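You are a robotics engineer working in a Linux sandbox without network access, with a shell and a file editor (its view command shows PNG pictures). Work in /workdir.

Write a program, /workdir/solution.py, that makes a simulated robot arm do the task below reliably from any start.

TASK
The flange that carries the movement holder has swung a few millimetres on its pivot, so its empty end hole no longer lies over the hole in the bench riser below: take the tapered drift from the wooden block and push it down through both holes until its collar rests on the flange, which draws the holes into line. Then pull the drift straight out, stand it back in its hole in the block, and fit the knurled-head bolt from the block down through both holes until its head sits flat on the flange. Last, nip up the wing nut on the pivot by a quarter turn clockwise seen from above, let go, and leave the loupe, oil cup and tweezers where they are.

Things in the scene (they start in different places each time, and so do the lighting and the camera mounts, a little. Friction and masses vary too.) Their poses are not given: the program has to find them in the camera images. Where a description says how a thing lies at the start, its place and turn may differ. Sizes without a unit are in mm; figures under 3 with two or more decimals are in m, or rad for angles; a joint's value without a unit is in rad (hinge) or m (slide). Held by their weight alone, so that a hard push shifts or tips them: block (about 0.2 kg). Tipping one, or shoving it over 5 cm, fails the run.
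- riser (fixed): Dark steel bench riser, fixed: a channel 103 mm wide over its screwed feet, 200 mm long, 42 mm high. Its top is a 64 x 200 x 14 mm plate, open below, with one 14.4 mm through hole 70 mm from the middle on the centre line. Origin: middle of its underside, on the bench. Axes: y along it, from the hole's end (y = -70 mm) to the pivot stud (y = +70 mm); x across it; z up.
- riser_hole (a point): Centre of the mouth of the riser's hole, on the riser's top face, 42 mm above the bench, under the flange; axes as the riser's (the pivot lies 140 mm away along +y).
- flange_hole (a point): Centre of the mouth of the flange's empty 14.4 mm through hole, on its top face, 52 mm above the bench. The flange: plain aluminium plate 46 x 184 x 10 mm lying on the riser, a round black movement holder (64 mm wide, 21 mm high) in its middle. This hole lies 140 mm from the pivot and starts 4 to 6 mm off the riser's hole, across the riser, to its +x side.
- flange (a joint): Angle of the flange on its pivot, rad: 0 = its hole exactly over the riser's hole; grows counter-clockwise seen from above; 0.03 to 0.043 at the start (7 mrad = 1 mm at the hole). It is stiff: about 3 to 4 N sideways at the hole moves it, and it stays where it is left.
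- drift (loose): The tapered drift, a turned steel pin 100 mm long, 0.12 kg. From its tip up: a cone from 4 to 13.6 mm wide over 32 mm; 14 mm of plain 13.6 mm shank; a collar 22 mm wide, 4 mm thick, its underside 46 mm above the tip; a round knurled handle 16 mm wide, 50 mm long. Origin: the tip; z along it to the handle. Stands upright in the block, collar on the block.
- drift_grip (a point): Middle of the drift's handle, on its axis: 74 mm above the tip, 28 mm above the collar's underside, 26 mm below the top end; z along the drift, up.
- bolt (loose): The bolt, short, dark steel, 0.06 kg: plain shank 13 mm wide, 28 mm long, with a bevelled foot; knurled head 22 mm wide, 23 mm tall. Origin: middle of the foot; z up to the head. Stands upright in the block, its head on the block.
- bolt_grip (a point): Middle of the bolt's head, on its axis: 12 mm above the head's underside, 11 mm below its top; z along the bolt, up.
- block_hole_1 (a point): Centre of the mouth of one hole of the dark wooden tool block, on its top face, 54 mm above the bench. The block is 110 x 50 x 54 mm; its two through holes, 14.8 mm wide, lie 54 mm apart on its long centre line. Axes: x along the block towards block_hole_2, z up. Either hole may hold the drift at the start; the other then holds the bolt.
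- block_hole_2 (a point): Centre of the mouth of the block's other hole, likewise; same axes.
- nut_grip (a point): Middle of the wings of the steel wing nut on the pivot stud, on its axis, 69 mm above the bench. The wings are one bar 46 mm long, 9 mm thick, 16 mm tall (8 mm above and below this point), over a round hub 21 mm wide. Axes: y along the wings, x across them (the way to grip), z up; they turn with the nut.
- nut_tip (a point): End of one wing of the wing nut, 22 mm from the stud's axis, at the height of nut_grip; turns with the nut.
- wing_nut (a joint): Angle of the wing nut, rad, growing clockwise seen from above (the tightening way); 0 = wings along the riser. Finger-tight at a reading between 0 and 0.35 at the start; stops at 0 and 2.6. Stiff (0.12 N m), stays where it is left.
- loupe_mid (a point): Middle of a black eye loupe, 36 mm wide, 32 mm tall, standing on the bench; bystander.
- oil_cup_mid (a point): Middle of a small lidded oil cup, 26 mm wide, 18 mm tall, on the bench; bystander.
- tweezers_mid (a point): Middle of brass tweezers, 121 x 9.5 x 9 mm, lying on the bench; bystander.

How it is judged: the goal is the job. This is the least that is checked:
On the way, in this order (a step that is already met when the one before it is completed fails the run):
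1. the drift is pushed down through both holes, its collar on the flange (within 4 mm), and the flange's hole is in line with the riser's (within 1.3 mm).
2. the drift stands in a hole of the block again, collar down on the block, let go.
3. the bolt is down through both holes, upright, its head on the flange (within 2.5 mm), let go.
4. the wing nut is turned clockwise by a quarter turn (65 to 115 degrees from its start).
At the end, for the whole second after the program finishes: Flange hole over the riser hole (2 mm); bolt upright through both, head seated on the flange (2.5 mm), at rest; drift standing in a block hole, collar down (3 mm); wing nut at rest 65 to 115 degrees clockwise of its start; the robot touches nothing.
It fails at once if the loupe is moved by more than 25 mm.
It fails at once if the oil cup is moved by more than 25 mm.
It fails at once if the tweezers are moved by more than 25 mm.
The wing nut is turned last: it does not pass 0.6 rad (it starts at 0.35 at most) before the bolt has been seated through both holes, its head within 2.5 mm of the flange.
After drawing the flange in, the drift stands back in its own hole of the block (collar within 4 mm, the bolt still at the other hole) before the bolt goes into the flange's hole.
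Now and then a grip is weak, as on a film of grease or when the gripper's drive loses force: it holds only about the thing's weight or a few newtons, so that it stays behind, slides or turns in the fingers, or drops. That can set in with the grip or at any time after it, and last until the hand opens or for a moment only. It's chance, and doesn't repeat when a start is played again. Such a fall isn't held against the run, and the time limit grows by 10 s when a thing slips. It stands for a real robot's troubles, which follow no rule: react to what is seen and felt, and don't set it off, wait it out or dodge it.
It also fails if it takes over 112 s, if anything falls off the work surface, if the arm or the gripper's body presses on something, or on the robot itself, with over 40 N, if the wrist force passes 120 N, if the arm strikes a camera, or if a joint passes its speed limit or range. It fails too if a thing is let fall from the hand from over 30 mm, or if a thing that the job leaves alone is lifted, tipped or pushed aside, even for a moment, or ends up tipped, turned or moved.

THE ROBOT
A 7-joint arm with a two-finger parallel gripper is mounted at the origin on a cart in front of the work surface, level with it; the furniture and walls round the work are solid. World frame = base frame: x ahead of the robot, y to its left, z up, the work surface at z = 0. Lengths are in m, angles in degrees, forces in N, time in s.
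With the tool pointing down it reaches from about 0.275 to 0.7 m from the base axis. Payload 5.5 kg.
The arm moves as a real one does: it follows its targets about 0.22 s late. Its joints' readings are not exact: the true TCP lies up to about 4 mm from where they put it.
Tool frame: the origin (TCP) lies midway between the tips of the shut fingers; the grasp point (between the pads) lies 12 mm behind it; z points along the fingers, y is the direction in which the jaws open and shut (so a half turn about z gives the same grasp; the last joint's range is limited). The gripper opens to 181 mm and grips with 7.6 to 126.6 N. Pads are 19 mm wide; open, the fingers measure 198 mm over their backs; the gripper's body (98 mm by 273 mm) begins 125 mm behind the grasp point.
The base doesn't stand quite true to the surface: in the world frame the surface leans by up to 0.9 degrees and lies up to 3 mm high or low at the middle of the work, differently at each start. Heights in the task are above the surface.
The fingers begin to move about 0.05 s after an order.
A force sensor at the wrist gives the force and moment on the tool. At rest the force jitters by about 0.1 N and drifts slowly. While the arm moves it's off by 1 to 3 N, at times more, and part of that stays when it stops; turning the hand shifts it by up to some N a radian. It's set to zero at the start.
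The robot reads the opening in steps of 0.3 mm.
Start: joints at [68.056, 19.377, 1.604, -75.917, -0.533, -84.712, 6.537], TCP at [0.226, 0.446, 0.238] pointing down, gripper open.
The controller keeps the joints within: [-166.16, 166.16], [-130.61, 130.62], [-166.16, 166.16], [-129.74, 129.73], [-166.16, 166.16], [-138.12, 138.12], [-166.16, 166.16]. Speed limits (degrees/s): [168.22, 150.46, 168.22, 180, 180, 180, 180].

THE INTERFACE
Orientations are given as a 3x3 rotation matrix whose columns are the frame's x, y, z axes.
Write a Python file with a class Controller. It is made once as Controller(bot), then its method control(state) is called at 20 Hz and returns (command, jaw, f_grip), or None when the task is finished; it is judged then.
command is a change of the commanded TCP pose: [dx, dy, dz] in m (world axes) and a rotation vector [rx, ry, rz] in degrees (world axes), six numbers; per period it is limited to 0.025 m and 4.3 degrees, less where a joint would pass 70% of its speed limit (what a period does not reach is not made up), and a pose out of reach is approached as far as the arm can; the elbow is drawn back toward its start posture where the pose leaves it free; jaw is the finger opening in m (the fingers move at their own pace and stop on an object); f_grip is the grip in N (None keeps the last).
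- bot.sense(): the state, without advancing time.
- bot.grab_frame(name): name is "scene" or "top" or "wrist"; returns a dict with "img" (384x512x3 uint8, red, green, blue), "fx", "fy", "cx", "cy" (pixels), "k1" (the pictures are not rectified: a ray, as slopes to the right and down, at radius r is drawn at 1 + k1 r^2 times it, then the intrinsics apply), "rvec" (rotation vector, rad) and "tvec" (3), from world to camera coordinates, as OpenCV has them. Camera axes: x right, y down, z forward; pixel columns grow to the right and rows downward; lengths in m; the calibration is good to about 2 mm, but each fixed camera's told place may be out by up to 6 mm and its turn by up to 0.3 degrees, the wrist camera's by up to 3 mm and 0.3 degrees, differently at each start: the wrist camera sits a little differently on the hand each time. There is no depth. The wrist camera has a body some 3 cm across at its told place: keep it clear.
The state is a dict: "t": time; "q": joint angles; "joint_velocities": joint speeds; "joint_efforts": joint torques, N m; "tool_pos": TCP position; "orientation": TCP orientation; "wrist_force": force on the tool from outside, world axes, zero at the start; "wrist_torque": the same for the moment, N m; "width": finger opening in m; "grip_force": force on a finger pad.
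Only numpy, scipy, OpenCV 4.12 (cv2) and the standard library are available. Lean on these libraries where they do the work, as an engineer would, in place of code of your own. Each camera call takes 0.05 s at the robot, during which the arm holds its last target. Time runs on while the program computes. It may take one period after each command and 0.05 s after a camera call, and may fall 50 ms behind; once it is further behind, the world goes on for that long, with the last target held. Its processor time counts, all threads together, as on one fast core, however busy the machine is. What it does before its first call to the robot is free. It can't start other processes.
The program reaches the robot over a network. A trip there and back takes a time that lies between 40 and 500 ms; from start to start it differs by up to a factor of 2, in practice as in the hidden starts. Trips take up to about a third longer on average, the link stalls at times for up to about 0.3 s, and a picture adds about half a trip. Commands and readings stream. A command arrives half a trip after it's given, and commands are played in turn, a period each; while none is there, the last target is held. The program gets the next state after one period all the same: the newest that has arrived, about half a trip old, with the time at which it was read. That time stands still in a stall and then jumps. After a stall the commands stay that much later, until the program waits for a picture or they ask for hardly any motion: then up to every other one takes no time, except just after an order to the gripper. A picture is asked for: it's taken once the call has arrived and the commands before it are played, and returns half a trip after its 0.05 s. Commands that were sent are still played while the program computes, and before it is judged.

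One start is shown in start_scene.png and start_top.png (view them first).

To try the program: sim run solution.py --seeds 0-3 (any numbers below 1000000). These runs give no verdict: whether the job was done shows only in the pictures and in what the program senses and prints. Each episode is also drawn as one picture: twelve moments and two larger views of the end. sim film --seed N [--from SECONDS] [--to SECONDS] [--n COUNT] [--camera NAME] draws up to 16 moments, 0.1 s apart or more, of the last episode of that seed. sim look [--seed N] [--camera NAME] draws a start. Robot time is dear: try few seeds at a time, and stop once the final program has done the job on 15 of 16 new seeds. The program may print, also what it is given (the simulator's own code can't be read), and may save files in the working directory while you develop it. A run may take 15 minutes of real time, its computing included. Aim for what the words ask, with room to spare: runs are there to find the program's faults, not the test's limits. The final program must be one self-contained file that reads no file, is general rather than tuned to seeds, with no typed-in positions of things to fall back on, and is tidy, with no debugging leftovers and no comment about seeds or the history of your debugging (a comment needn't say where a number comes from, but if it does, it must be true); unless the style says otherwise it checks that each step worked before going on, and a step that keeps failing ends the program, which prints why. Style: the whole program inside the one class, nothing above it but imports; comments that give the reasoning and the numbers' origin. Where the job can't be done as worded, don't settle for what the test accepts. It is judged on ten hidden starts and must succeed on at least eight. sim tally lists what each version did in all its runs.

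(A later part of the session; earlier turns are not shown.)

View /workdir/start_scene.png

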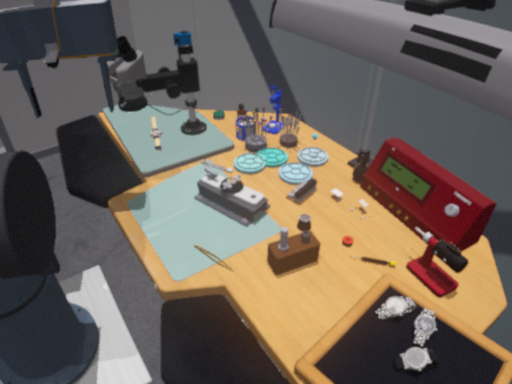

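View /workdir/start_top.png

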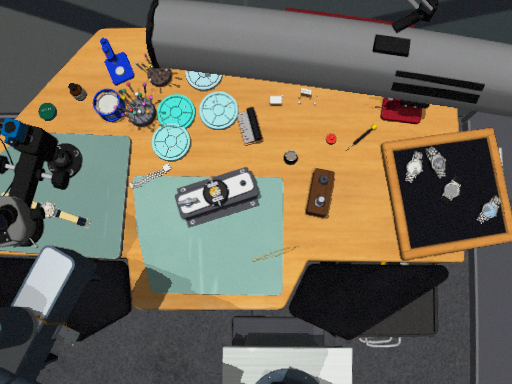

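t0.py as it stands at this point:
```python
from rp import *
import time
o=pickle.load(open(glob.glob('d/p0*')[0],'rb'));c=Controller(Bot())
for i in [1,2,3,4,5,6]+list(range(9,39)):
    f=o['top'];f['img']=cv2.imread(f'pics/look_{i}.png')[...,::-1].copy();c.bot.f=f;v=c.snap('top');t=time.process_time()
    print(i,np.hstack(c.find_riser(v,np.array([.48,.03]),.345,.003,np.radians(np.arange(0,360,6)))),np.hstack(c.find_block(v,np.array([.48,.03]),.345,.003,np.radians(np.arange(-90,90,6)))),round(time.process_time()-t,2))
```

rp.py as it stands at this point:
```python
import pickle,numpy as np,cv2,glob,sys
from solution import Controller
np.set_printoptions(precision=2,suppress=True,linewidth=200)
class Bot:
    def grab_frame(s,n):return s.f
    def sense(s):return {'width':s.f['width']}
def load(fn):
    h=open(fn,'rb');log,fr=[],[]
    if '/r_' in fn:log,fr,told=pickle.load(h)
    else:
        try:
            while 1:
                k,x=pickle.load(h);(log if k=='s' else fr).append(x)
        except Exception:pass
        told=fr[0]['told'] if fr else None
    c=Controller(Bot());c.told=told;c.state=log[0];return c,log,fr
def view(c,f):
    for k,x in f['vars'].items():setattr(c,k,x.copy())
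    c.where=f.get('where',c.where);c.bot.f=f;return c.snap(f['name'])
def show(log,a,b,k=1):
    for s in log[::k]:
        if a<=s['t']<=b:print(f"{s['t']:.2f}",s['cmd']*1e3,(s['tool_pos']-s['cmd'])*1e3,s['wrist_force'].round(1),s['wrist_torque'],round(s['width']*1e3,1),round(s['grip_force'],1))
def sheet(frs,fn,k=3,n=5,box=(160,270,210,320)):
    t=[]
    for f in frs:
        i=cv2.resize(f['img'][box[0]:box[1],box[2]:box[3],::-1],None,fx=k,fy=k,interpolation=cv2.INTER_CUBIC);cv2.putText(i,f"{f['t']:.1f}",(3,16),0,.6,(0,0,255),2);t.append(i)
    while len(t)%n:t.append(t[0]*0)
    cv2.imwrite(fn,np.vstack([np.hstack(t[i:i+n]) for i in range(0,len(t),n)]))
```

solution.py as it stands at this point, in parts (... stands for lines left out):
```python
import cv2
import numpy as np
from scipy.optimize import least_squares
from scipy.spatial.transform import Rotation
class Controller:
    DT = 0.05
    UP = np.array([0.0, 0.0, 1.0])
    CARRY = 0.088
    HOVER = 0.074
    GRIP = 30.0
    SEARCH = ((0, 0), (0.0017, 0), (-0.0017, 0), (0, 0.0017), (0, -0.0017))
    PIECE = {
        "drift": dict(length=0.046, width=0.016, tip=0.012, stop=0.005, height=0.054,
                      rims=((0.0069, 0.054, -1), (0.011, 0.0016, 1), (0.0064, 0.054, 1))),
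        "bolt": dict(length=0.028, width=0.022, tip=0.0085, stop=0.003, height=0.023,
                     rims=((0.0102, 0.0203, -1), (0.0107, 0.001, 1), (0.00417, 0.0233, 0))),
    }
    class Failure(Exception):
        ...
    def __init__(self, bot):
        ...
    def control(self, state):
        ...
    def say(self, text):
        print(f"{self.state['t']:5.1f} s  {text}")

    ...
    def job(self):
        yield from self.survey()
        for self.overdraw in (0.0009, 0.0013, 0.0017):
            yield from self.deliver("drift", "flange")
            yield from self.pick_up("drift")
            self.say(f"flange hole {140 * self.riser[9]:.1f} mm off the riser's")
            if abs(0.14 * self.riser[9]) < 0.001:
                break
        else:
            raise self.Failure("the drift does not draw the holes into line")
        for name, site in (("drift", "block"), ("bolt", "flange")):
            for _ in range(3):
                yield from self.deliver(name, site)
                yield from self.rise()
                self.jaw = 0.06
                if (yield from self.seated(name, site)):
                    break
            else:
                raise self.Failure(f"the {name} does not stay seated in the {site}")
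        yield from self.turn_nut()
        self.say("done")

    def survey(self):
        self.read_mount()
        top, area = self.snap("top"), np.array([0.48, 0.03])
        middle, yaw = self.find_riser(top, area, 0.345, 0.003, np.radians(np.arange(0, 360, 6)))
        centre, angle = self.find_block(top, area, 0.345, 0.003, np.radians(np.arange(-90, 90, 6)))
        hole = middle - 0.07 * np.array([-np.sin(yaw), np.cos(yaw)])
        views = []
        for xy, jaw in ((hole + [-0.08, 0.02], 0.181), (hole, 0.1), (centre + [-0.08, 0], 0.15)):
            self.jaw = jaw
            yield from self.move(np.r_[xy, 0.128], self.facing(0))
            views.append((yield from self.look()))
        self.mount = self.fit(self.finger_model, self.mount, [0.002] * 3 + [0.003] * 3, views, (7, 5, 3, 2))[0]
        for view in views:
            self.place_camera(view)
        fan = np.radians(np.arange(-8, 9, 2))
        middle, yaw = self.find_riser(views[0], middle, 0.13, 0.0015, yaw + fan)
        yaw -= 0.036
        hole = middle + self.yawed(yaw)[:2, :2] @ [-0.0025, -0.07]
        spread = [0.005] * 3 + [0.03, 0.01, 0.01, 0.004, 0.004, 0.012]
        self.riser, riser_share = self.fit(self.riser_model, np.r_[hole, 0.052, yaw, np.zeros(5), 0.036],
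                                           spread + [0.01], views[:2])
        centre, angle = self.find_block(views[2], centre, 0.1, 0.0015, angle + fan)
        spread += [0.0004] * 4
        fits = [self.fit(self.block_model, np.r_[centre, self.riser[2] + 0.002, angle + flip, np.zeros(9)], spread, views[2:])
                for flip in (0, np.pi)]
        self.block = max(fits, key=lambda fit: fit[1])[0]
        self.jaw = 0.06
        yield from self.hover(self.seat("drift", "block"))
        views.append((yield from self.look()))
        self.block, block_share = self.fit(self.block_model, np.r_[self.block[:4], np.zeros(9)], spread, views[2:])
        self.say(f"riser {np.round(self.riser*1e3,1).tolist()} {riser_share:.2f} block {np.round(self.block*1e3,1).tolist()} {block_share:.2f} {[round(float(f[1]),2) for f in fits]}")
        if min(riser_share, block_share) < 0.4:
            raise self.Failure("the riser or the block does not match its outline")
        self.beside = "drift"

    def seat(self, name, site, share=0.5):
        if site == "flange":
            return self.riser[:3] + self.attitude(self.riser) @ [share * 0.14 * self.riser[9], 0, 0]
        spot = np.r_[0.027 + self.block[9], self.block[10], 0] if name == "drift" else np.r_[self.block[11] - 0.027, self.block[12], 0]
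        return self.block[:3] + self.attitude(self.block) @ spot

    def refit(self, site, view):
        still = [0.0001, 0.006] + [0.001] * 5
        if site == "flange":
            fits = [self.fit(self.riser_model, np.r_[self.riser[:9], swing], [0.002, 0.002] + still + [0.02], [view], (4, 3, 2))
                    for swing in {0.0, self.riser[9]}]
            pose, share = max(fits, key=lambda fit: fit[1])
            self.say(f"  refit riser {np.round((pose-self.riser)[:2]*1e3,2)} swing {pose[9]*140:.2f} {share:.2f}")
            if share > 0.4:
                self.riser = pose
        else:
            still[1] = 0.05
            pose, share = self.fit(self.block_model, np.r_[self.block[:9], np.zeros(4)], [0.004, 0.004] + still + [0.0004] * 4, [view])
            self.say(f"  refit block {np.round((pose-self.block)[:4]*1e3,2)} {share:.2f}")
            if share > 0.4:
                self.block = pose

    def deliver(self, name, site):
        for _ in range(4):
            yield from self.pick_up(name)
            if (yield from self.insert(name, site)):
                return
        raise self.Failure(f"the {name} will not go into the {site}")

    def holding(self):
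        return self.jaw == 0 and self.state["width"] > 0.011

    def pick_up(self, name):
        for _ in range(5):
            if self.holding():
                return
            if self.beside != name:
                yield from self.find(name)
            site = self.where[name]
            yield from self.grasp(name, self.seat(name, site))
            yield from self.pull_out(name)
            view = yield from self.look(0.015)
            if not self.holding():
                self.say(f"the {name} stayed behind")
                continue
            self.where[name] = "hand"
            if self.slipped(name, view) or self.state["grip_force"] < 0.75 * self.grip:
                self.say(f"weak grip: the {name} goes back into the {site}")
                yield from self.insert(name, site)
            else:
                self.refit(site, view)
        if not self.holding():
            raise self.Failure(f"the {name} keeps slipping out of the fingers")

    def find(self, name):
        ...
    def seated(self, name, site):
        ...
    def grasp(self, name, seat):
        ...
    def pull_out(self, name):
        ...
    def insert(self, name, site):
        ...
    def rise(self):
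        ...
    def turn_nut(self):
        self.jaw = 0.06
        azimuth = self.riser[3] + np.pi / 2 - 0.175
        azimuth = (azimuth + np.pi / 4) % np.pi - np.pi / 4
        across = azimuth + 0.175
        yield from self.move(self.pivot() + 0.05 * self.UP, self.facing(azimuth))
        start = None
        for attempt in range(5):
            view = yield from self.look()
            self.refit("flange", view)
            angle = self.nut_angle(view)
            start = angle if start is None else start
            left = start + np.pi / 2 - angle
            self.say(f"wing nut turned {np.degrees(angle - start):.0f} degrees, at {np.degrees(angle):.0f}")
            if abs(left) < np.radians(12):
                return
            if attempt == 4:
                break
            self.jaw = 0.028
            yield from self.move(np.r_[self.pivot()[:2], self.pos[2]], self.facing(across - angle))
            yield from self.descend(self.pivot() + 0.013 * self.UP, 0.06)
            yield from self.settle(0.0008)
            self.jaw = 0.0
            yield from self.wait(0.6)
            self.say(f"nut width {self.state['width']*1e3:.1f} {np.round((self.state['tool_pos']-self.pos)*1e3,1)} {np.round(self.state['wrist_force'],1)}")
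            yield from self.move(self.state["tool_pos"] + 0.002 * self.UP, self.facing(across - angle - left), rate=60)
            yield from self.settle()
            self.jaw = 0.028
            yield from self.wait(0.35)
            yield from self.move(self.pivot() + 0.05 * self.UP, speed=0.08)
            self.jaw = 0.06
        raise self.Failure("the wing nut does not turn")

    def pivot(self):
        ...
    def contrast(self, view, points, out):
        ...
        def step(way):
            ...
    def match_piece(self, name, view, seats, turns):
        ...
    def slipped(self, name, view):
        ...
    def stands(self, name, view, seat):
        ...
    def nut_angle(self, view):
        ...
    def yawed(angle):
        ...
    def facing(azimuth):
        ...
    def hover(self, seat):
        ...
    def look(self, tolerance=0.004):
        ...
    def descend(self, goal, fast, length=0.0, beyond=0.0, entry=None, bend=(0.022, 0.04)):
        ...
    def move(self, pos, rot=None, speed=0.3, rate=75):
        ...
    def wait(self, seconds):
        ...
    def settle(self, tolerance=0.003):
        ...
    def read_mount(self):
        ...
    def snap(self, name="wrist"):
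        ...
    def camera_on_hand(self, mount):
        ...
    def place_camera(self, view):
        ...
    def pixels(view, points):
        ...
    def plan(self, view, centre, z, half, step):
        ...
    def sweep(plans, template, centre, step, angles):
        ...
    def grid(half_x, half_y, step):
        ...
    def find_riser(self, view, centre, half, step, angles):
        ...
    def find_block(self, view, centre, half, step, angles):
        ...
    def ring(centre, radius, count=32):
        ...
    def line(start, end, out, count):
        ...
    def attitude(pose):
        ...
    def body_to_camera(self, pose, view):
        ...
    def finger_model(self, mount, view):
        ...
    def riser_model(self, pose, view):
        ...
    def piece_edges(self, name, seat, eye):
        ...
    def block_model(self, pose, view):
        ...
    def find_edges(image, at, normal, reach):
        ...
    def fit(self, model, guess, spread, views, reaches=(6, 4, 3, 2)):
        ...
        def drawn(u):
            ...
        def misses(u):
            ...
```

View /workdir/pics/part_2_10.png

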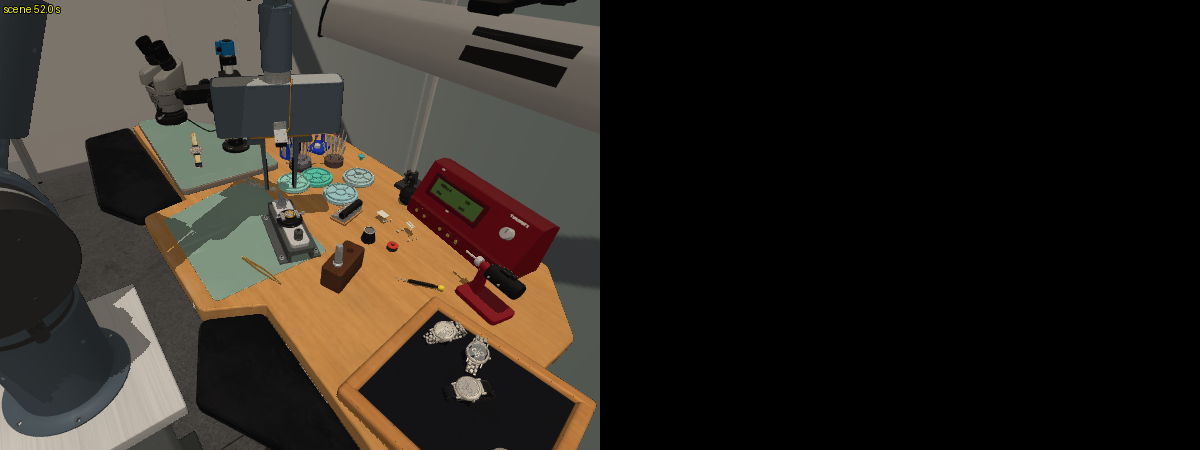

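```bash
cd /workdir; cat > solution.py <<'E'
from collections import deque

import cv2
import numpy as np
from scipy.optimize import least_squares
from scipy.spatial.transform import Rotation


class Controller:
    """Draws the flange into line with the drift, bolts it and nips up the wing nut.

    The top camera finds the riser and the block roughly; outlines fitted in wrist
    pictures place them to a fraction of a millimetre.  The hand keeps one heading for
    all work with the drift and the bolt, so what error is left in the camera's place is
    the same at the grasp and at the hole, and cancels.  The job is a generator that
    yields one target pose per period.  Lengths are in m, angles in rad, forces in N.

    A pose of the riser or the block is a vector of
      0-2  the origin: the riser hole's axis at the flange's top; the middle of the block's top
      3-5  yaw and two tilts (the block's x axis points at the drift's hole)
      6-8  the error of the hand's attitude as the joints report it
      9..  riser: the flange's swing; block: play (x, y) of the drift and the bolt in their holes
    """

    DT = 0.05
    UP = np.array([0.0, 0.0, 1.0])
    ARM = 0.14      # pivot to hole, from the task
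    HOVER = 0.074   # empty fingertips above the flange: 18 mm over the standing drift
    CARRY = 0.088   # loaded: the drift's tip is 30 mm up, and the camera is still below the lamp
    GRIP = 30.0     # stands the flange's side load, yet slides well below the wrist's limit
    TOUCH = 6.0     # above the sensor's error and the 2 to 3 N that the cone takes going in

    # length: below the collar or head; height: above its underside; width: where gripped
    # (all from the task).  tip: height of the fingertips above that underside; stop: how
    # low they can slide.  rims: (radius, height, side) of the edges that show between the
    # fingers, measured in wrist pictures; side +1 faces the camera, 0 is a whole ring.
    PIECE = {
        "drift": dict(length=0.046, height=0.054, width=0.016, tip=0.012, stop=0.005,
                      rims=((0.0069, 0.054, -1), (0.011, 0.0016, 1), (0.0064, 0.054, 1))),
        "bolt": dict(length=0.028, height=0.023, width=0.022, tip=0.009, stop=0.003,
                     rims=((0.0102, 0.0203, -1), (0.0107, 0.001, 1), (0.00417, 0.0233, 0))),
    }

    class Failure(Exception):
        """A step that keeps failing; ends the program."""

    def __init__(self, bot):
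        self.bot = bot
        self.state = None
        self.pos = self.rot = None          # the commanded pose
        self.jaw, self.grip = 0.181, self.GRIP
        self.pushes = deque(maxlen=3)       # the latest vertical forces
        self.told = None                    # the camera's place and axes on the hand, as told
        self.mount = np.zeros(6)            # and the correction to them
        self.lean = 0.0                     # of the hand, away from the lamp
        self.riser = self.block = None
        self.where = dict(drift="block", bolt="block")
        self.last = dict(self.where)        # the hole that each piece was last over
        self.beside = None                  # the piece that the open jaws are known to be at
        self.held, self.tilt = np.zeros(3), 0.0  # TCP from the piece's seat; its tilt about y
        self.overdraw = 0.0
        self.steps = self.job()

    def control(self, state):
        if self.state is None:
            self.pos, self.rot = np.array(state["tool_pos"]), np.array(state["orientation"])
        if self.state is None or state["t"] > self.state["t"]:
            self.pushes.append(state["wrist_force"][2])
        self.state = state
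        try:
            pos, rot = next(self.steps)
        except StopIteration:
            return None
        except self.Failure as why:
            self.say(f"stopped: {why}")
            return None
        command = np.r_[pos - self.pos, Rotation.from_matrix(rot @ self.rot.T).as_rotvec(degrees=True)]
        self.pos, self.rot = pos, rot
        return command, self.jaw, self.grip

    def say(self, text):
        print(f"{self.state['t']:5.1f} s  {text}")

    # ------------------------------------------------------------------ the job

    def job(self):
        yield from self.survey()
        # The drift has play in both holes, so it is aimed past the centre to bring the
        # flange all the way, and further if the flange is still seen to be short.
        for overdraw in (0.0007, 0.0013, 0.0019):
            self.overdraw = overdraw
            yield from self.deliver("drift", "flange")
            yield from self.pick_up("drift")
            offset = abs(self.ARM * self.riser[9])
            self.say(f"drift out again, holes {1000 * offset:.1f} mm apart")
            if offset < 0.001:
                break
        else:
            raise self.Failure("the drift does not draw the holes into line")
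        for name, site in (("drift", "block"), ("bolt", "flange")):
            for _ in range(3):
                yield from self.deliver(name, site)
                yield from self.rise()
                if (yield from self.seated(name, site)):
                    break
            else:
                raise self.Failure(f"the {name} does not stay seated in the {site}")
        yield from self.turn_nut()
        self.say("done")

    def survey(self):
        """Finds the riser and the block, each from two wrist views 80 mm apart."""
        self.read_mount()
        top, in_reach = self.snap("top"), np.array([0.48, 0.03])
        middle, yaw = self.find_riser(top, in_reach, 0.345, 0.003, np.radians(np.arange(0, 360, 6)))
        centre, angle = self.find_block(top, in_reach, 0.345, 0.003, np.radians(np.arange(-90, 90, 6)))
        hole = middle + self.yawed(yaw)[:2, :2] @ [0, -self.ARM / 2]

        # The camera sits 80 mm ahead of the TCP.  The different openings show the
        # fingertips against different grounds; they give the camera's true place on the hand.
        views = []
        for xy, jaw in ((hole + [-0.08, 0.02], 0.181), (hole, 0.1), (centre + [-0.08, 0], 0.15)):
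            self.jaw = jaw
            yield from self.move(np.r_[xy, 0.128], self.facing(0))
            views.append((yield from self.look()))
        self.mount, _ = self.fit(self.finger_model, self.mount, [0.002] * 3 + [0.003] * 3, views, (7, 5, 3, 2))
        for view in views:
            self.place_camera(view)

        # The template follows the flange, which starts about 0.036 off the riser's axis.
        fan = np.radians(np.arange(-8, 9, 2))
        spread = [0.005] * 3 + [0.03, 0.01, 0.01, 0.004, 0.004, 0.012]
        middle, yaw = self.find_riser(views[0], middle, 0.13, 0.0015, yaw + fan)
        hole = middle + self.yawed(yaw - 0.036)[:2, :2] @ [-0.0025, -self.ARM / 2]
        guess = np.r_[hole, 0.052, yaw - 0.036, np.zeros(5), 0.036]
        self.riser, riser_share = self.fit(self.riser_model, guess, spread + [0.01], views[:2])

        # Either hole may hold the drift: keep the way round that explains more edges.
        spread += [0.0004] * 4
        centre, angle = self.find_block(views[2], centre, 0.1, 0.0015, angle + fan)
        guesses = [np.r_[centre, self.riser[2] + 0.002, angle + flip, np.zeros(9)] for flip in (0, np.pi)]
        self.block, _ = max((self.fit(self.block_model, guess, spread, views[2:]) for guess in guesses),
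                            key=lambda fit: fit[1])

        # The bench lamp hangs at the height of the arm's wrist, 0.44 above the TCP.  Its
        # near edge, seen from the fixed cameras, runs along x = 0.66 + 0.12 y.  The hand
        # leans back enough to keep the wrist's axis 95 mm from it; the flat pads hold an
        # upright pin just as well.
        holes = np.array([self.seat("drift", "block"), self.seat("bolt", "block"), self.seat("bolt", "flange")])
        room = np.min(0.66 + 0.12 * holes[:, 1] - holes[:, 0])
        self.lean = max(0.095 - room, 0) / 0.44

        self.jaw = 0.06
        yield from self.hover(holes[0])
        views.append((yield from self.look()))
        self.block, block_share = self.fit(self.block_model, np.r_[self.block[:4], np.zeros(9)], spread, views[2:])
        if min(riser_share, block_share) < 0.5:
            raise self.Failure("the riser or the block does not match its outline")
        self.beside = "drift"

    def deliver(self, name, site):
        """Brings a piece from wherever it is to its seat at the site, and lets go of it."""
        for _ in range(3):
            yield from self.pick_up(name)
            if (yield from self.insert(name, site)):
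                self.say(f"{name} seated in the {site}")
                return
        raise self.Failure(f"the {name} will not go into the {site}")

    def pick_up(self, name):
        """Ends with the piece in a sound grip, straight above the hole it came from."""
        for _ in range(5):
            if self.holding():
                return
            if self.beside != name:
                yield from self.find(name)
            site = self.where[name]
            yield from self.grasp(name, self.seat(name, site))
            yield from self.pull_out(name)
            view = yield from self.look(0.015)
            if not self.holding():
                self.say(f"the {name} slid out of the fingers")
                continue
            self.where[name] = None
            if self.slipped(name, view) or self.state["grip_force"] < 0.75 * self.grip:
                self.say(f"poor grip: the {name} goes back into the {site} to be gripped afresh")
                yield from self.insert(name, site)
            else:
                self.refit(site, view)
        if not self.holding():
            raise self.Failure(f"the {name} keeps slipping out of the fingers")

    def find(self, name):
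        """Looks for a piece in the hole it was last over, then in its other hole."""
        yield from self.rise()
        for site in sorted(("block", "flange"), key=lambda site: site != self.last[name]):
            if site == "flange" and self.where["drift"] == "flange" and name == "bolt":
                continue
            yield from self.hover(self.seat(name, site))
            if (yield from self.seated(name, site)):
                return
            if site == "flange" == self.last[name]:
                yield from self.tamp(name)
                if (yield from self.seated(name, site)):
                    return
        raise self.Failure(f"the {name} has fallen and stands in neither of its holes")

    def tamp(self, name):
        """A piece that fell into the flange may stick half way: shut fingertips push it home."""
        top = self.seat(name, "flange") + self.PIECE[name]["height"] * self.UP
        self.jaw = 0.0
        yield from self.move(top + 0.034 * self.UP, speed=0.1)
        yield from self.wait(0.5)
        yield from self.descend(top, 0.012, beyond=0.002)
        yield from self.rise()

    def grasp(self, name, seat):
        """Grips a seated piece while the hand is already creeping upwards.

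        The joints have much friction and break loose one after another when the arm
        reverses, which swerves the TCP by up to 5 mm: enough to drag the flange out of
        line again.  So the arm reverses with the jaws open: a 5 mm step frees the joints
        within about a second, and the lift that follows is straight.
        """
        piece = self.PIECE[name]
        self.jaw, self.grip = piece["width"] + 0.016, self.GRIP
        self.beside, self.last[name] = None, self.where[name]
        yield from self.move(np.r_[seat[:2], self.pos[2]])
        yield from self.descend(seat + (piece["tip"] - 0.0073) * self.UP, 0.09)
        yield self.pos + 0.005 * self.UP, self.rot
        for period in range(45):
            if period == 19:
                self.jaw = 0.0
            if self.state["width"] < piece["width"] + 0.001:
                break
            yield self.pos + 0.002 * self.DT * self.UP, self.rot
        # The jaws centre the piece along y; along x it stays where it stood.
        self.held, self.tilt = (self.state["tool_pos"] - seat) * [1, 0, 1], 0.0

    def pull_out(self, name):
        """Straight up to carrying height, gently while the piece is still in the hole."""
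        start, top, speed = self.pos[2], self.riser[2] + self.CARRY, 0.003
        length = self.PIECE[name]["length"]
        while self.pos[2] < top:
            limit = np.interp(self.pos[2] - start, [length - 0.015, length + 0.015], [0.04, 0.08])
            speed = min(1.1 * speed + 0.002, limit, 0.01 + 6 * (top - self.pos[2]))
            yield self.pos + speed * self.DT * self.UP, self.rot

    def insert(self, name, site):
        """Carries the held piece to the site, seats it and opens the jaws; False if that failed."""
        piece = self.PIECE[name]
        self.last[name] = site
        yield from self.move(np.r_[(self.seat(name, site) + self.held)[:2], self.pos[2]])
        # The drift's cone finds a hole 5 mm away, the bolt's bevel about 2 mm: after a
        # miss the bolt tries beside, first along x where the grip does not centre it.
        for shift in ((0, 0), (-0.0017, 0), (0.0017, 0), (0, 0.0017), (0, -0.0017)):
            view = yield from self.look()
            if not self.holding():
                break
            slipped = self.slipped(name, view)
            self.refit(site, view)
            entry, goal, bend = self.aim(name, site, np.r_[shift, 0] * (name == "bolt"))
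            # A firm grip would wedge a tilted piece; a light one lets the hole right it.
            self.grip = 8.0 if abs(self.tilt) > 0.1 else self.GRIP
            yield from self.move(np.r_[entry[:2], self.pos[2]])
            # In a weak grip no force comes until the fingers have slid down the piece.
            beyond = max(self.held[2] - piece["stop"], 0.003) + 0.002
            touched = yield from self.descend(goal, 0.06, piece["length"], beyond, entry, bend)
            if not self.holding():
                break
            short = self.state["tool_pos"][2] - goal[2]
            if not touched or abs(short) > 0.0025:
                self.slipped(name, (yield from self.look()))
                short = self.state["tool_pos"][2] - self.held[2] - self.seat(name, site)[2]
            elif name == "drift" and not slipped:
                # The collar's touch tells the height better than the pictures do.
                (self.riser if site == "flange" else self.block)[2] += np.clip(short, -0.0015, 0.0015)
            if short < 0.0045:
                self.where[name], self.beside = site, name
                self.jaw, self.grip = piece["width"] + 0.016, self.GRIP
                if site == "flange":
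                    self.riser[9] = 0.0
                yield from self.wait(0.3)
                return True
            self.say(f"the {name} stopped {1000 * short:.0f} mm short of its seat")
            yield from self.pull_out(name)
        else:
            return False
        self.say(f"the {name} fell from the fingers")
        return False

    def aim(self, name, site, shift):
        """The TCP's line of entry, its goal, and the heights between which it goes over to the goal."""
        piece, seat = self.PIECE[name], self.seat(name, site)
        entry = goal = seat + self.held + shift
        bend = (0.022, 0.04)
        if (name, site) == ("drift", "flange"):
            # The tip enters between the two holes, where it clears both rims.
            across, swing = self.attitude(self.riser)[:, 0], self.ARM * self.riser[9]
            entry = entry + 0.1 * swing * across
            goal = goal + (-swing / 2 + (-self.overdraw if swing > 0 else 0.0004)) * across
        entry = entry + [np.sin(self.tilt) * piece["length"], 0, 0]
        if abs(self.tilt) > 0.1:
            # It will swing upright about the middle of the pads.
            goal = goal - [np.tan(self.tilt) * (piece["height"] + self.held[2]) / 2, 0, 0]
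            bend = (piece["length"] - 0.022, piece["length"] - 0.005)
        return entry, goal, bend

    def seated(self, name, site):
        """Looks from above whether a piece stands fully down in its hole at the site."""
        self.jaw = 0.06
        view = yield from self.look(0.008)
        self.where[name] = site
        self.refit(site, view)
        play = np.arange(-0.0025, 0.0026, 0.0005)
        seats = self.seat(name, site) + np.array([(x, y, 0) for x in play for y in play])
        # A piece that is there scores 0.5 to 0.7.
        there = self.match_piece(name, view, seats, np.zeros(len(seats))).max() > 0.33
        self.where[name], self.beside = (site, name) if there else (None, None)
        return there

    def turn_nut(self):
        """Turns the wing nut about the hand's own axis until it is seen a quarter turn on."""
        self.jaw = 0.06
        # Heading of wings at a reading of 0, on the side that leaves the last joint room.
        zero = (self.riser[3] + 0.75 * np.pi) % np.pi - 0.25 * np.pi
        yield from self.move(self.pivot() + 0.046 * self.UP, self.facing(zero - 0.175))
        view = yield from self.look()
        self.refit("flange", view)
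        start = angle = self.nut_angle(view, -0.1, 0.45)
        for _ in range(4):
            self.jaw = 0.03
            yield from self.move(np.r_[self.pivot()[:2], self.pos[2]], self.facing(zero - angle))
            # The wings stand from 9 to 25 mm above the flange.
            yield from self.descend(self.pivot() + 0.013 * self.UP, 0.06)
            yield from self.wait(0.1)
            self.jaw = 0.0
            yield from self.wait(0.7)
            # Turn where the stud has pulled the hand, and ease off the downward push.
            yield from self.move(self.state["tool_pos"] + 0.0008 * self.UP,
                                 self.facing(zero - start - np.pi / 2), rate=60)
            yield from self.wait(0.35)
            self.jaw = 0.03
            yield from self.wait(0.35)
            yield from self.move(self.pivot() + 0.046 * self.UP, speed=0.08)
            self.jaw = 0.06
            view = yield from self.look()
            self.refit("flange", view)
            angle = self.nut_angle(view, start - 0.1, start + 2.0)
            self.say(f"wing nut turned by {np.degrees(angle - start):.0f} degrees")
            if abs(angle - start - np.pi / 2) < np.radians(12):
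                return
        raise self.Failure("the wing nut does not turn")

    # ------------------------------------------------------------------ places

    def seat(self, name, site):
        """Centre of the mouth of the piece's hole at the site."""
        if site == "flange":
            # Midway between the two holes.  The side forces on an inserted pin balance
            # about 0.5 mm nearer the robot than the pictures put the hole.
            return self.riser[:3] + self.attitude(self.riser)[:, 0] * self.ARM * self.riser[9] / 2 - [0.0005, 0, 0]
        return self.block[:3] + self.attitude(self.block) @ self.spot_on_block(name, self.block)

    @staticmethod
    def spot_on_block(name, pose):
        return np.r_[pose[9] + 0.027, pose[10], 0] if name == "drift" else np.r_[pose[11] - 0.027, pose[12], 0]

    def pivot(self):
        return self.riser[:3] + self.attitude(self.riser)[:, 1] * self.ARM

    def holding(self):
        return self.jaw == 0 and self.state["width"] > 0.011

    @staticmethod
    def yawed(angle):
        return Rotation.from_euler("z", angle).as_matrix()

    @staticmethod
    def attitude(pose):
        return Rotation.from_euler("ZXY", pose[3:6]).as_matrix()

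    @staticmethod
    def facing(heading, lean=0.0):
        """The hand pointing down with its camera towards the heading, leaning back."""
        return Rotation.from_euler("ZY", [heading, -lean]).as_matrix() * [1, -1, -1]

    # ------------------------------------------------------------------ motion

    def move(self, pos, rot=None, speed=0.3, rate=75):
        """A smooth straight move; peak speed in m/s, peak rate in degrees/s."""
        start, start_rot = self.pos, self.rot
        turn = Rotation.from_matrix((start_rot if rot is None else rot) @ start_rot.T).as_rotvec()
        way = np.linalg.norm(pos - start)
        # The cubic peaks at 1.5 times its mean speed; its acceleration stays under 1.2 m/s2.
        time = max(1.5 * way / speed, 1.5 * np.degrees(np.linalg.norm(turn)) / rate, np.sqrt(6 * way / 1.2))
        for u in np.linspace(0, 1, int(time / self.DT) + 2)[1:]:
            u = u * u * (3 - 2 * u)
            yield start + u * (pos - start), Rotation.from_rotvec(u * turn).as_matrix() @ start_rot

    def hover(self, seat):
        yield from self.move(np.r_[seat[:2], self.riser[2] + self.HOVER], self.facing(0, self.lean))

    def rise(self):
        yield from self.move(np.r_[self.pos[:2], max(self.pos[2], self.riser[2] + self.HOVER)], speed=0.12)

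    def wait(self, seconds):
        for _ in range(round(seconds / self.DT)):
            yield self.pos, self.rot

    def descend(self, goal, fast, length=0.0, beyond=0.0, entry=None, bend=(0.022, 0.04)):
        """Goes down to the goal and up to `beyond` past it; True if it ends on a touch.

        It never pauses on the way: moving steadily the arm tracks to 0.3 mm, while at
        rest it hunts by a millimetre.  A touch is felt half a second late, so it is slow
        where a piece of this length meets the hole and slowest where it should seat.
        """
        aside = np.zeros(3) if entry is None else (entry - goal) * [1, 1, 0]
        heights = [-0.007, -0.002, 0, 0.0015, 0.007, length + 0.008, length + 0.03]
        speeds = [0.009, 0.002, 0.003, 0.006, 0.025, 0.025, fast]
        loaded, speed, dwell = self.holding(), 0.0, 1.0 if beyond else 0.0
        left, unloaded = self.pos[2] - goal[2], np.median(self.pushes)
        while left > -beyond or dwell > 0:
            dwell -= self.DT * (left <= -beyond)
            speed = min(1.1 * speed + 0.003, fast, np.interp(left, heights, speeds))
            left = max(left - speed * self.DT, -beyond)
            yield goal + np.interp(left, bend, [0, 1]) * aside + left * self.UP, self.rot
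            # The median passes over the single-sample ticks of steel sliding on steel.
            if np.median(self.pushes) - unloaded > self.TOUCH:
                yield from self.back_off()
                return True
            if loaded and not self.holding():
                yield from self.back_off()
                break
        return False

    def back_off(self):
        """Takes back the lead that the target has on the arm."""
        height = self.state["tool_pos"][2] + 0.0004
        while self.pos[2] < height:
            yield np.r_[self.pos[:2], min(self.pos[2] + 0.012, height)], self.rot

    def look(self, tolerance=0.004):
        """Waits until the arm has nearly caught up with its target and takes a wrist picture."""
        yield from self.wait(0.3)
        for _ in range(30):
            error = np.linalg.norm((self.state["tool_pos"] - self.pos) * [1, 1, 0.5])
            if error < tolerance and np.abs(self.state["joint_velocities"]).max() < 1000 * tolerance:
                break
            yield self.pos, self.rot
        return self.snap()

    # ------------------------------------------------------------------ cameras

    def read_mount(self):
        """The told place of the camera on the hand, taken while the arm is still at rest."""
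        frame = self.bot.grab_frame("wrist")
        axes = cv2.Rodrigues(np.array(frame["rvec"], float))[0].T
        self.told = (self.rot.T @ (-axes @ frame["tvec"] - self.pos), self.rot.T @ axes)

    def camera_on_hand(self, mount):
        return self.told[0] + mount[:3], self.told[1] @ cv2.Rodrigues(mount[3:])[0]

    def snap(self, name="wrist"):
        view = dict(self.bot.grab_frame(name))
        view["rgb"] = rgb = view["img"].astype(np.float32)
        view["axes"] = cv2.Rodrigues(np.array(view["rvec"], float))[0].T
        view["eye"] = -view["axes"] @ view["tvec"]
        if name == "wrist":
            # The frame's own pose says where the hand was at that instant; the state is older.
            view["rot"] = view["axes"] @ self.told[1].T
            view["pos"] = view["eye"] - view["rot"] @ self.told[0]
            view["width"] = self.bot.sense()["width"]
            # Channels in which an outline is brighter inside than outside.  "steel" tells
            # the flange from the mat seen through its hole, "grey" metal from wood in any light.
            view["light"] = rgb.mean(2)
            view["dark"] = -view["light"]
            view["steel"] = 2 * rgb.min(2) - rgb.max(2)
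            view["grey"] = -200 * (rgb[..., 0] - rgb[..., 2]) / (rgb[..., 0] + rgb[..., 2] + 10)
            self.place_camera(view)
        return view

    def place_camera(self, view):
        """Applies the mount's correction and masks out the hand's body and fingers."""
        eye, axes = self.camera_on_hand(self.mount)
        view["eye"], view["axes"] = view["pos"] + view["rot"] @ eye, view["rot"] @ axes
        view["free"] = np.zeros(view["light"].shape, np.uint8)
        view["free"][4:260, 4:-4] = 1
        for side in (-1, 1):
            corners = [(x, side * (view["width"] / 2 + y), z) for x in (-0.012, 0.012)
                       for y, z in ((-0.002, 0.002), (0.011, 0.002), (-0.002, -0.1), (0.027, -0.1))]
            outline = self.pixels(view, (np.array(corners) - eye) @ axes)
            cv2.fillConvexPoly(view["free"], cv2.convexHull(outline.round().astype(np.int32)), 0)

    @staticmethod
    def pixels(view, points):
        """Where points given in camera coordinates are drawn."""
        slope = points[..., :2] / points[..., 2:]
        slope = slope * (1 + view["k1"] * (slope ** 2).sum(-1, keepdims=True))
        return slope * [view["fx"], view["fy"]] + [view["cx"], view["cy"]]

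    def outline_pixels(self, view, eye, axes, points, out):
        """Where outline points are drawn, and their outward unit normals in the picture."""
        at = self.pixels(view, (points - eye) @ axes)
        normal = self.pixels(view, (points + 0.001 * out - eye) @ axes) - at
        return at, normal / np.linalg.norm(normal, axis=-1, keepdims=True)

    @staticmethod
    def sample(image, at):
        return cv2.remap(image, at.astype(np.float32), None, cv2.INTER_LINEAR, borderMode=cv2.BORDER_REPLICATE)

    # ------------------------------------------------------------------ rough search by template

    @staticmethod
    def grid(half_x, half_y, step):
        nx, ny = round(half_x / step), round(half_y / step)
        return np.meshgrid(np.arange(-nx, nx + 1) * step, np.arange(-ny, ny + 1) * step)

    def plan(self, view, centre, z, half, step):
        """The picture redrawn as a square map of the level z."""
        x, y = self.grid(half, half, step)
        points = np.dstack([x + centre[0], y + centre[1], np.full_like(x, z)])
        return self.sample(view["rgb"], self.pixels(view, (points - view["eye"]) @ view["axes"]))

    def sweep(self, what, plans, template, centre, step, angles):
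        """Place and yaw at which the template best matches the maps."""
        template = cv2.GaussianBlur(template.astype(np.float32), (0, 0), 0.7)
        n = len(plans[0]) // 2
        matches = []
        for angle in angles:
            turn = cv2.getRotationMatrix2D((n, n), np.degrees(angle), 1)
            turned = [cv2.warpAffine(plan, turn, plan.shape, borderMode=cv2.BORDER_REPLICATE) for plan in plans]
            score = np.mean([cv2.matchTemplate(plan, template, cv2.TM_CCOEFF_NORMED) for plan in turned], 0)
            _, peak, _, corner = cv2.minMaxLoc(score)
            at = cv2.invertAffineTransform(turn) @ np.r_[corner + np.array(template.shape[::-1]) // 2, 1]
            matches.append((peak, centre + (at - n) * step, angle))
        peak, place, angle = max(matches, key=lambda match: match[0])
        if peak < 0.3:
            raise self.Failure(f"the {what} is not to be seen")
        return place, angle

    def find_riser(self, view, centre, half, step, angles):
        """The bright flange on dark steel, with its holder, hole and wing nut."""
        x, y = self.grid(0.042, 0.096, step)
        shade = np.where((abs(x) < 0.023) & (abs(y) < 0.092), 1.0, 0.3)
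        shade[np.hypot(x, y) < 0.032] = 0.1
        shade[np.hypot(x, y) < 0.015] = 0.6
        shade[np.hypot(x, y + 0.07) < 0.007] = 0.2
        shade[(abs(x) < 0.008) & (abs(y - 0.07) < 0.02)] = 0.6
        return self.sweep("riser", [self.plan(view, centre, 0.052, half, step).min(2)], shade, centre, step, angles)

    def find_block(self, view, centre, half, step, angles):
        """A rectangle that is darker than its surroundings, and darker than other wood."""
        x, y = self.grid(0.072, 0.042, step)
        red, green, blue = self.plan(view, centre, 0.054, half, step).transpose(2, 0, 1)
        wood = (red > 1.25 * blue) & (green > 1.1 * blue) & (green > 0.3 * red)
        dark = -np.log(green + 20)
        plans = [dark, np.where(wood, dark, np.median(dark[wood]))]
        return self.sweep("block", plans, (abs(x) < 0.055) & (abs(y) < 0.025), centre, step, angles)

    # ------------------------------------------------------------------ fine fit of outlines
    # A model gives the camera's place and axes in the body's frame, and a list of edges:
    # (points, directions from bright to dark, channel, which points are in sight).
    # Sizes are the task's, less the bevels; the rest was measured in wrist pictures.

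    @staticmethod
    def ring(centre, radius, count=32):
        angle = np.arange(count) * 2 * np.pi / count
        out = np.c_[np.cos(angle), np.sin(angle), np.zeros(count)]
        return centre + radius * out, out

    @staticmethod
    def line(start, end, out, count):
        return np.linspace(start, end, count), np.tile(np.array(out, float), (count, 1))

    def camera_on_body(self, pose, view):
        skew, body = cv2.Rodrigues(pose[6:9])[0], self.attitude(pose)
        eye = view["pos"] + skew @ (view["eye"] - view["pos"])
        return (eye - pose[:3]) @ body, body.T @ skew @ view["axes"]

    def finger_model(self, mount, view):
        """The front edge of each fingertip and the lower edge of its pad (None: never masked)."""
        edges = []
        for side in (-1, 1):
            y = side * (view["width"] / 2 - 0.00015)
            front = self.line([0.0094, y + side * 0.003, 0], [0.0094, y + side * 0.0068, 0], [1, 0, 0], 6)
            pad = self.line([0.0075, y, -0.0008], [-0.0075, y, -0.0008], [0, -side, 0], 12)
            edges += [(*front, "dark", None), (*pad, "dark", None)]
        return (*self.camera_on_hand(mount), edges)

    def riser_model(self, pose, view):
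        """The flange's hole and edges, and the sockets of the four screws that fix the riser.

        Edges whose wall faces the camera are left out: the wall may be lit or dark.
        """
        eye, axes = self.camera_on_body(pose, view)
        points, out = self.ring(np.zeros(3), 0.00725)
        flange = [(points, -out, out @ eye > -0.02)]
        for side in (-1, 1):
            for start, end in ((-0.012, 0.035), (0.105, 0.15)):
                edge = self.line([side * 0.0228, start, 0], [side * 0.0228, end, 0], [side, 0, 0], 20)
                flange.append((*edge, side * eye[0] < 0.035))
        flange.append((*self.line([-0.013, -0.0216, 0], [0.013, -0.0216, 0], [0, -1, 0], 14), eye[1] > -0.035))
        points, out = self.line([-0.013, 0.1613, 0], [0.013, 0.1613, 0], [0, 1, 0], 14)
        flange.append((points, out, abs(points[:, 0]) > 0.007))
        swing, pivot = self.yawed(pose[9]).T, np.array([0, self.ARM, 0])
        edges = [((points - pivot) @ swing + pivot, out @ swing, "steel", seen) for points, out, seen in flange]
        for side in (-1, 1):
            for y in (-0.0077, 0.1477):
                points, out = self.ring(np.array([side * 0.0423, y, -0.04]), 0.0021, 12)
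                edges.append((points, -out, "light", side * eye[0] > -0.03))
        return eye, axes, edges

    def block_model(self, pose, view):
        """The block's bevelled top edges and the outlines of the pieces that stand in it."""
        eye, axes = self.camera_on_body(pose, view)
        edges, x, y, z = [], 0.0548, 0.0248, -0.0018
        for side in (-1, 1):
            edges.append((*self.line([-0.047, side * y, z], [0.047, side * y, z], [0, side, 0], 30),
                          "dark", side * eye[1] < y))
            edges.append((*self.line([side * x, -0.018, z], [side * x, 0.018, z], [side, 0, 0], 16),
                          "dark", side * eye[0] < x))
        for name, face in (("drift", "light"), ("bolt", "dark")):
            if self.where[name] == "block":
                seat = self.spot_on_block(name, pose)
                *silhouette, (radius, height, _) = self.PIECE[name]["rims"]
                edges.append((*self.ring(seat + height * self.UP, radius), face, True))
                for radius, height, side in silhouette:
                    points, out = self.ring(seat + height * self.UP, radius)
                    edges.append((points, out, "grey", side * (out @ (eye - seat)) > 0.01))
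        return eye, axes, edges

    def find_edges(self, image, at, normal, reach):
        """How far along each normal the channel falls most steeply, and whether it does so clearly."""
        along = np.arange(-reach - 1, reach + 1.01, 0.25)
        profile = self.sample(image, at[:, None] + normal[:, None] * along[:, None])
        fall, along = profile[:, :-6] - profile[:, 6:], along[3:-3]
        best = np.argmax(fall * np.exp(-0.5 * (along / reach) ** 2), 1)
        peak = fall[np.arange(len(at)), best]
        weight = np.clip(fall - 0.5 * peak[:, None], 0, None) * (abs(along - along[best, None]) < 1.3)
        return weight @ along / (weight.sum(1) + 1e-9), peak > 10

    def fit(self, model, guess, spread, views, reaches=(6, 4, 3, 2)):
        """Fits a model to the edges within ever fewer pixels of it.

        spread is how far each parameter may be expected to lie from the guess.  Returns
        the parameters and the share of the points in sight that lie on an edge.
        """
        spread = np.array(spread)

        def misses(u):
            drawn = []
            for view in views:
                eye, axes, edges = model(guess + u * spread, view)
                drawn.append(self.pixels(view, (np.vstack([edge[0] for edge in edges]) - eye) @ axes))
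            return ((np.vstack(drawn) - found) * normals).sum(1)[used]

        u = np.zeros(len(guess))
        for reach in reaches:
            rows = []
            for view in views:
                eye, axes, edges = model(guess + u * spread, view)
                for points, out, channel, seen in edges:
                    at, normal = self.outline_pixels(view, eye, axes, points, out)
                    shift, clear = self.find_edges(view[channel], at, normal, reach)
                    free = self.sample(view["free"], at[None])[0] > 0
                    seen = np.ones_like(free) if seen is None else seen & free
                    rows.append((at + normal * shift[:, None], normal, seen & clear, seen))
            found, normals, used, in_sight = (np.concatenate(column) for column in zip(*rows))
            # arcsinh lets points that caught a shadow's edge count for little.
            u = least_squares(lambda u: np.r_[0.5 * np.arcsinh(misses(u) / (0.12 * reach)), u], u, max_nfev=4).x
        return guess + u * spread, (abs(misses(u)) < 0.6).sum() / max(in_sight.sum(), 1)

    def refit(self, site, view):
        """Updates a site from one picture.  That cannot tell heights, so they are kept."""
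        if site == "flange":
            spread = [0.002, 0.002, 0.0001, 0.006] + [0.001] * 5 + [0.02]
            fits = [self.fit(self.riser_model, np.r_[self.riser[:9], swing], spread, [view], (4, 3, 2))
                    for swing in {0.0, self.riser[9]}]
            pose, share = max(fits, key=lambda fit: fit[1])
            if share > 0.4:
                self.riser = pose
        else:
            spread = [0.004, 0.004, 0.0001, 0.05] + [0.001] * 5 + [0.0004] * 4
            pose, share = self.fit(self.block_model, np.r_[self.block[:9], np.zeros(4)], spread, [view])
            if share > 0.4:
                self.block = pose

    # ------------------------------------------------------------------ steel on any ground

    def contrast(self, view, points, out):
        """For each row of outline points, how well the picture has edges there, of either sign."""
        at, normal = self.outline_pixels(view, view["eye"], view["axes"], points, out)
        across, along = (np.linalg.norm(self.sample(view["rgb"], at + 0.8 * way)
                                        - self.sample(view["rgb"], at - 0.8 * way), axis=-1)
                         for way in (normal, normal[..., ::-1] * [1, -1]))
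        return ((across - along) / (across + along + 20)).mean(-1)

    def match_piece(self, name, view, seats, tilts):
        """Scores a piece at each of the seats, tilted about y."""
        points, outs = [], []
        for radius, height, side in self.PIECE[name]["rims"]:
            rim, out = self.ring(height * self.UP, radius, 48 if side else 24)
            between_fingers = (side * out[:, 0] > 0.65) | (side == 0)
            points.append(rim[between_fingers])
            outs.append(out[between_fingers])
        turns = Rotation.from_euler("y", tilts).as_matrix().transpose(0, 2, 1)
        return self.contrast(view, seats[:, None] + np.vstack(points) @ turns, np.vstack(outs) @ turns)

    def slipped(self, name, view):
        """Checks the piece's place between the fingers, and takes note if it has changed.

        One picture cannot tell a slide from a shift along x.  Weight alone makes a piece
        slide, so that reading is preferred unless a turn in the fingers fits clearly better.
        """
        piece = self.PIECE[name]
        pad = (piece["height"] + self.held[2]) / 2
        slides = [(self.held[0], z, self.tilt) for z in np.arange(0.001, piece["height"] - 0.001, 0.0007)]
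        turns = [(x + pad * np.sin(tilt), self.held[2], tilt)
                 for tilt in np.radians(np.arange(-25, 26)) for x in np.arange(-0.005, 0.0051, 0.0005)]
        x, z, tilt = np.array(slides + turns).T
        held = np.c_[x, np.zeros_like(x), z]
        score = self.match_piece(name, view, view["pos"] - held, tilt)
        # Changes smaller than these are within the picture's error.
        same = (abs(x - self.held[0]) < 0.0016) & (abs(z - self.held[2]) < 0.004) & (abs(tilt - self.tilt) < 0.06)
        best = np.argmax(score + 0.06 * (np.arange(len(score)) < len(slides)))
        if same[best] or score[best] < score[same].max() + 0.06:
            return False
        self.say(f"the {name} has moved in the fingers")
        self.held, self.tilt = held[best], tilt[best]
        return True

    def nut_angle(self, view, least, most):
        """The wing nut's reading, from the flanks of its wings 20 mm above the flange."""
        flanks = np.array([(side * 0.0045, end * y, 0.02)
                           for side in (-1, 1) for end in (-1, 1) for y in np.linspace(0.009, 0.019, 8)])
        angles = np.arange(least, most, np.radians(1))
        turns = Rotation.from_euler("z", self.riser[3] - angles).as_matrix().transpose(0, 2, 1)
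        score = self.contrast(view, self.pivot() + flanks @ turns, (np.sign(flanks) * [1, 0, 0]) @ turns)
        return angles[np.convolve(score, np.ones(5), "same").argmax()]
E
python3 - <<'E'
s=open('solution.py').read()
s=s.replace('''            if site == "flange" and self.where["drift"] == "flange" and name == "bolt":
                continue
''','')
open('solution.py','w').write(s)
s=open('devtail.py').read()
s+='''    def refit(self, site, view):
        a=(self.riser if site=='flange' else self.block).copy(); super().refit(site,view); b=self.riser if site=='flange' else self.block
        d=(b-a)[:2]*1e3
        if abs(d).max()>1.8 or not d.any(): self.say(f"   [refit {site} {d.round(1)}]")
        self._sw=self.riser[9]*140
    def survey(self):
        yield from super().survey()
        self.say(f"   [riser {(self.riser[:3]*1e3).round()} swing {self.riser[9]*140:.1f} drift {(self.seat('drift','block')*1e3).round()} lean {np.degrees(self.lean):.1f}]")
    def descend(self, goal, *a, **k):
        h=self.holding(); F=[]
        g=super().descend(goal,*a,**k)
        try:
            while True:
                x=next(g); F.append((self.state['tool_pos'][2]-goal[2],*self.state['wrist_force'])); yield x
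        except StopIteration as e: r=e.value
        F=np.array(F); m=F[(F[:,0]<.004)&(F[:,0]>.002)]
        if h or r: self.say(f"   [touch {r} {((self.state['tool_pos']-goal)*1e3).round(1)} F {m[:,1:].mean(0).round(1) if len(m) else ''} swing {self.riser[9]*140:.1f}]")
        return r
    def nut_angle(self,*a):
        r=super().nut_angle(*a); self.say(f"   [nut {np.degrees(r):.0f} swing {self.riser[9]*140:.1f}]"); return r
    def slipped(self,name,view):
        r=super().slipped(name,view)
        if r: self.say(f"   [held {(self.held*1e3).round(1)} tilt {np.degrees(self.tilt):.0f}]")
        return r
'''
open('devtail.py','w').write(s)
E
python3 t0.py | awk '{print $1,$5,$6,$7,$8,$9}' | tr '\n' ';'
cat > t5.py <<'E'
from rp import *
# replay all recorded in-hand pictures and stand checks through the new code
for fn in sorted(glob.glob('d/s_2202*')+glob.glob('d/s_220[789]*')):
    c,log,fr=load(fn);c.say=lambda t:None;o=[]
    for f in fr[5:]:
        if f['name']!='wrist':continue
        v=view(c,f);c.where={k:(x if x in('block','flange') else None) for k,x in f['where'].items()}
        if 0.011<f['width']<.0215:
            name='drift' if f['width']<.018 else 'bolt';c.tilt=0
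            if c.slipped(name,v):o.append((name,round(f['t'],1),(c.held*1e3).round(1).tolist(),round(np.degrees(c.tilt))))
            if v['pos'][2]>.12:
                site='flange' if np.linalg.norm(v['pos'][:2]-c.riser[:2])<.02 else 'block'
        elif f['width']>.03:
            play=np.arange(-0.0025, 0.0026, 0.0005);sh=np.array([(x,y,0) for x in play for y in play]);r=[]
            for name in('drift','bolt'):
              for site in('block','flange'):
                s=c.seat(name,site)
                if np.linalg.norm(v['pos'][:2]-s[:2])<.01:r.append(f"{name[0]}{site[0]}{c.match_piece(name,v,s+sh,np.zeros(len(sh))).max():.2f}")
            o+=r
    print(fn,o)
E
python3 t5.py
```

```text
1 [ 0.52 -0.15 -0.42] 0.28;2 [ 0.47 -0.16 0.1 ];3 ] [ 0.53 -0.13 -0.31];4 [ 0.48 -0.13 0.1 ];5 [ 0.47 -0.17 0.42] 0.43;6 [ 0.54 -0.1 -0.31] 0.32;9 [ 0.42 -0.15 -0.1 ];10 [ 0.46 -0.11 0. ];11 [ 0.43 -0.18 -0.1 ];12 [ 0.53 -0.04 0.42] 0.48;13 [ 0.51 -0.1 -0.1 ];14 [ 0.53 -0.16 0.31] 0.31;15 [ 0.53 -0.13 0.42] 0.25;16 [ 0.52 -0.1 0.1 ];17 [ 0.45 -0.18 0.42] 0.25;18 [ 0.53 -0.17 0.21] 0.25;19 [ 0.48 -0.12 -0.42] 0.25;20 [ 0.47 -0.11 -0.31] 0.28;21 [ 0.48 -0.07 0.31] 0.25;22 ] [ 0.7 -0.26 1.36];23 [ 0.42 -0.13 0.1 ];24 ] [ 0.44 -0.11 0.;25 [ 0.51 -0.09 -0.1 ];26 ] [ 0.45 -0.16 0.21];27 [ 0.45 -0.12 -0.21] 0.45;28 [ 0.48 -0.16 -0.31] 0.46;29 [ 0.52 -0.05 0.31] 0.46;30 [ 0.48 -0.02 0.21] 0.44;31 [ 0.46 -0.13 -0.21] 0.49;32 ] [ 0.5 -0.14 0.;33 ] [ 0.49 -0.12 -0.21];34 [ 0.45 -0.11 -0.1 ];35 [ 0.52 -0.09 0. ];36 [ 0.53 -0.15 0.31] 0.24;37 [ 0.49 -0.12 0.31] 0.23;38 ] [ 0.46 -0.14 -0.31];d/s_220248645.pkl []
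d/s_220249946.pkl ['db0.64', 'bb0.50', 'df0.30', 'bf0.63']
d/s_220250650.pkl []
d/s_220251024.pkl [('drift', 28.9, [1.8, 0.0, 16.0], 3)]
d/s_220782973.pkl ['db0.63', 'bb0.59', 'df0.30', 'bf0.71']
d/s_220783023.pkl [('drift', 23.3, [-1.6, 0.0, 11.9], -1), ('drift', 35.0, [15.9, 0.0, 11.9], 23), ('drift', 35.8, [20.5, 0.0, 28.9], 22), 'db0.63', 'bb0.56', 'df0.31', 'bf0.63']
d/s_220783281.pkl ['db0.66', 'bb0.54', 'df0.27', 'bf0.62']
d/s_220784741.pkl []
d/s_220818785.pkl ['db0.69', 'bb0.57', 'df0.29', 'bf0.65']
d/s_220949945.pkl ['db0.59', 'bb0.56', 'df0.31', 'bf0.65']
d/s_220963142.pkl ['db0.66', 'bb0.58', 'df0.33', 'bf0.69']
d/s_220984503.pkl []
```

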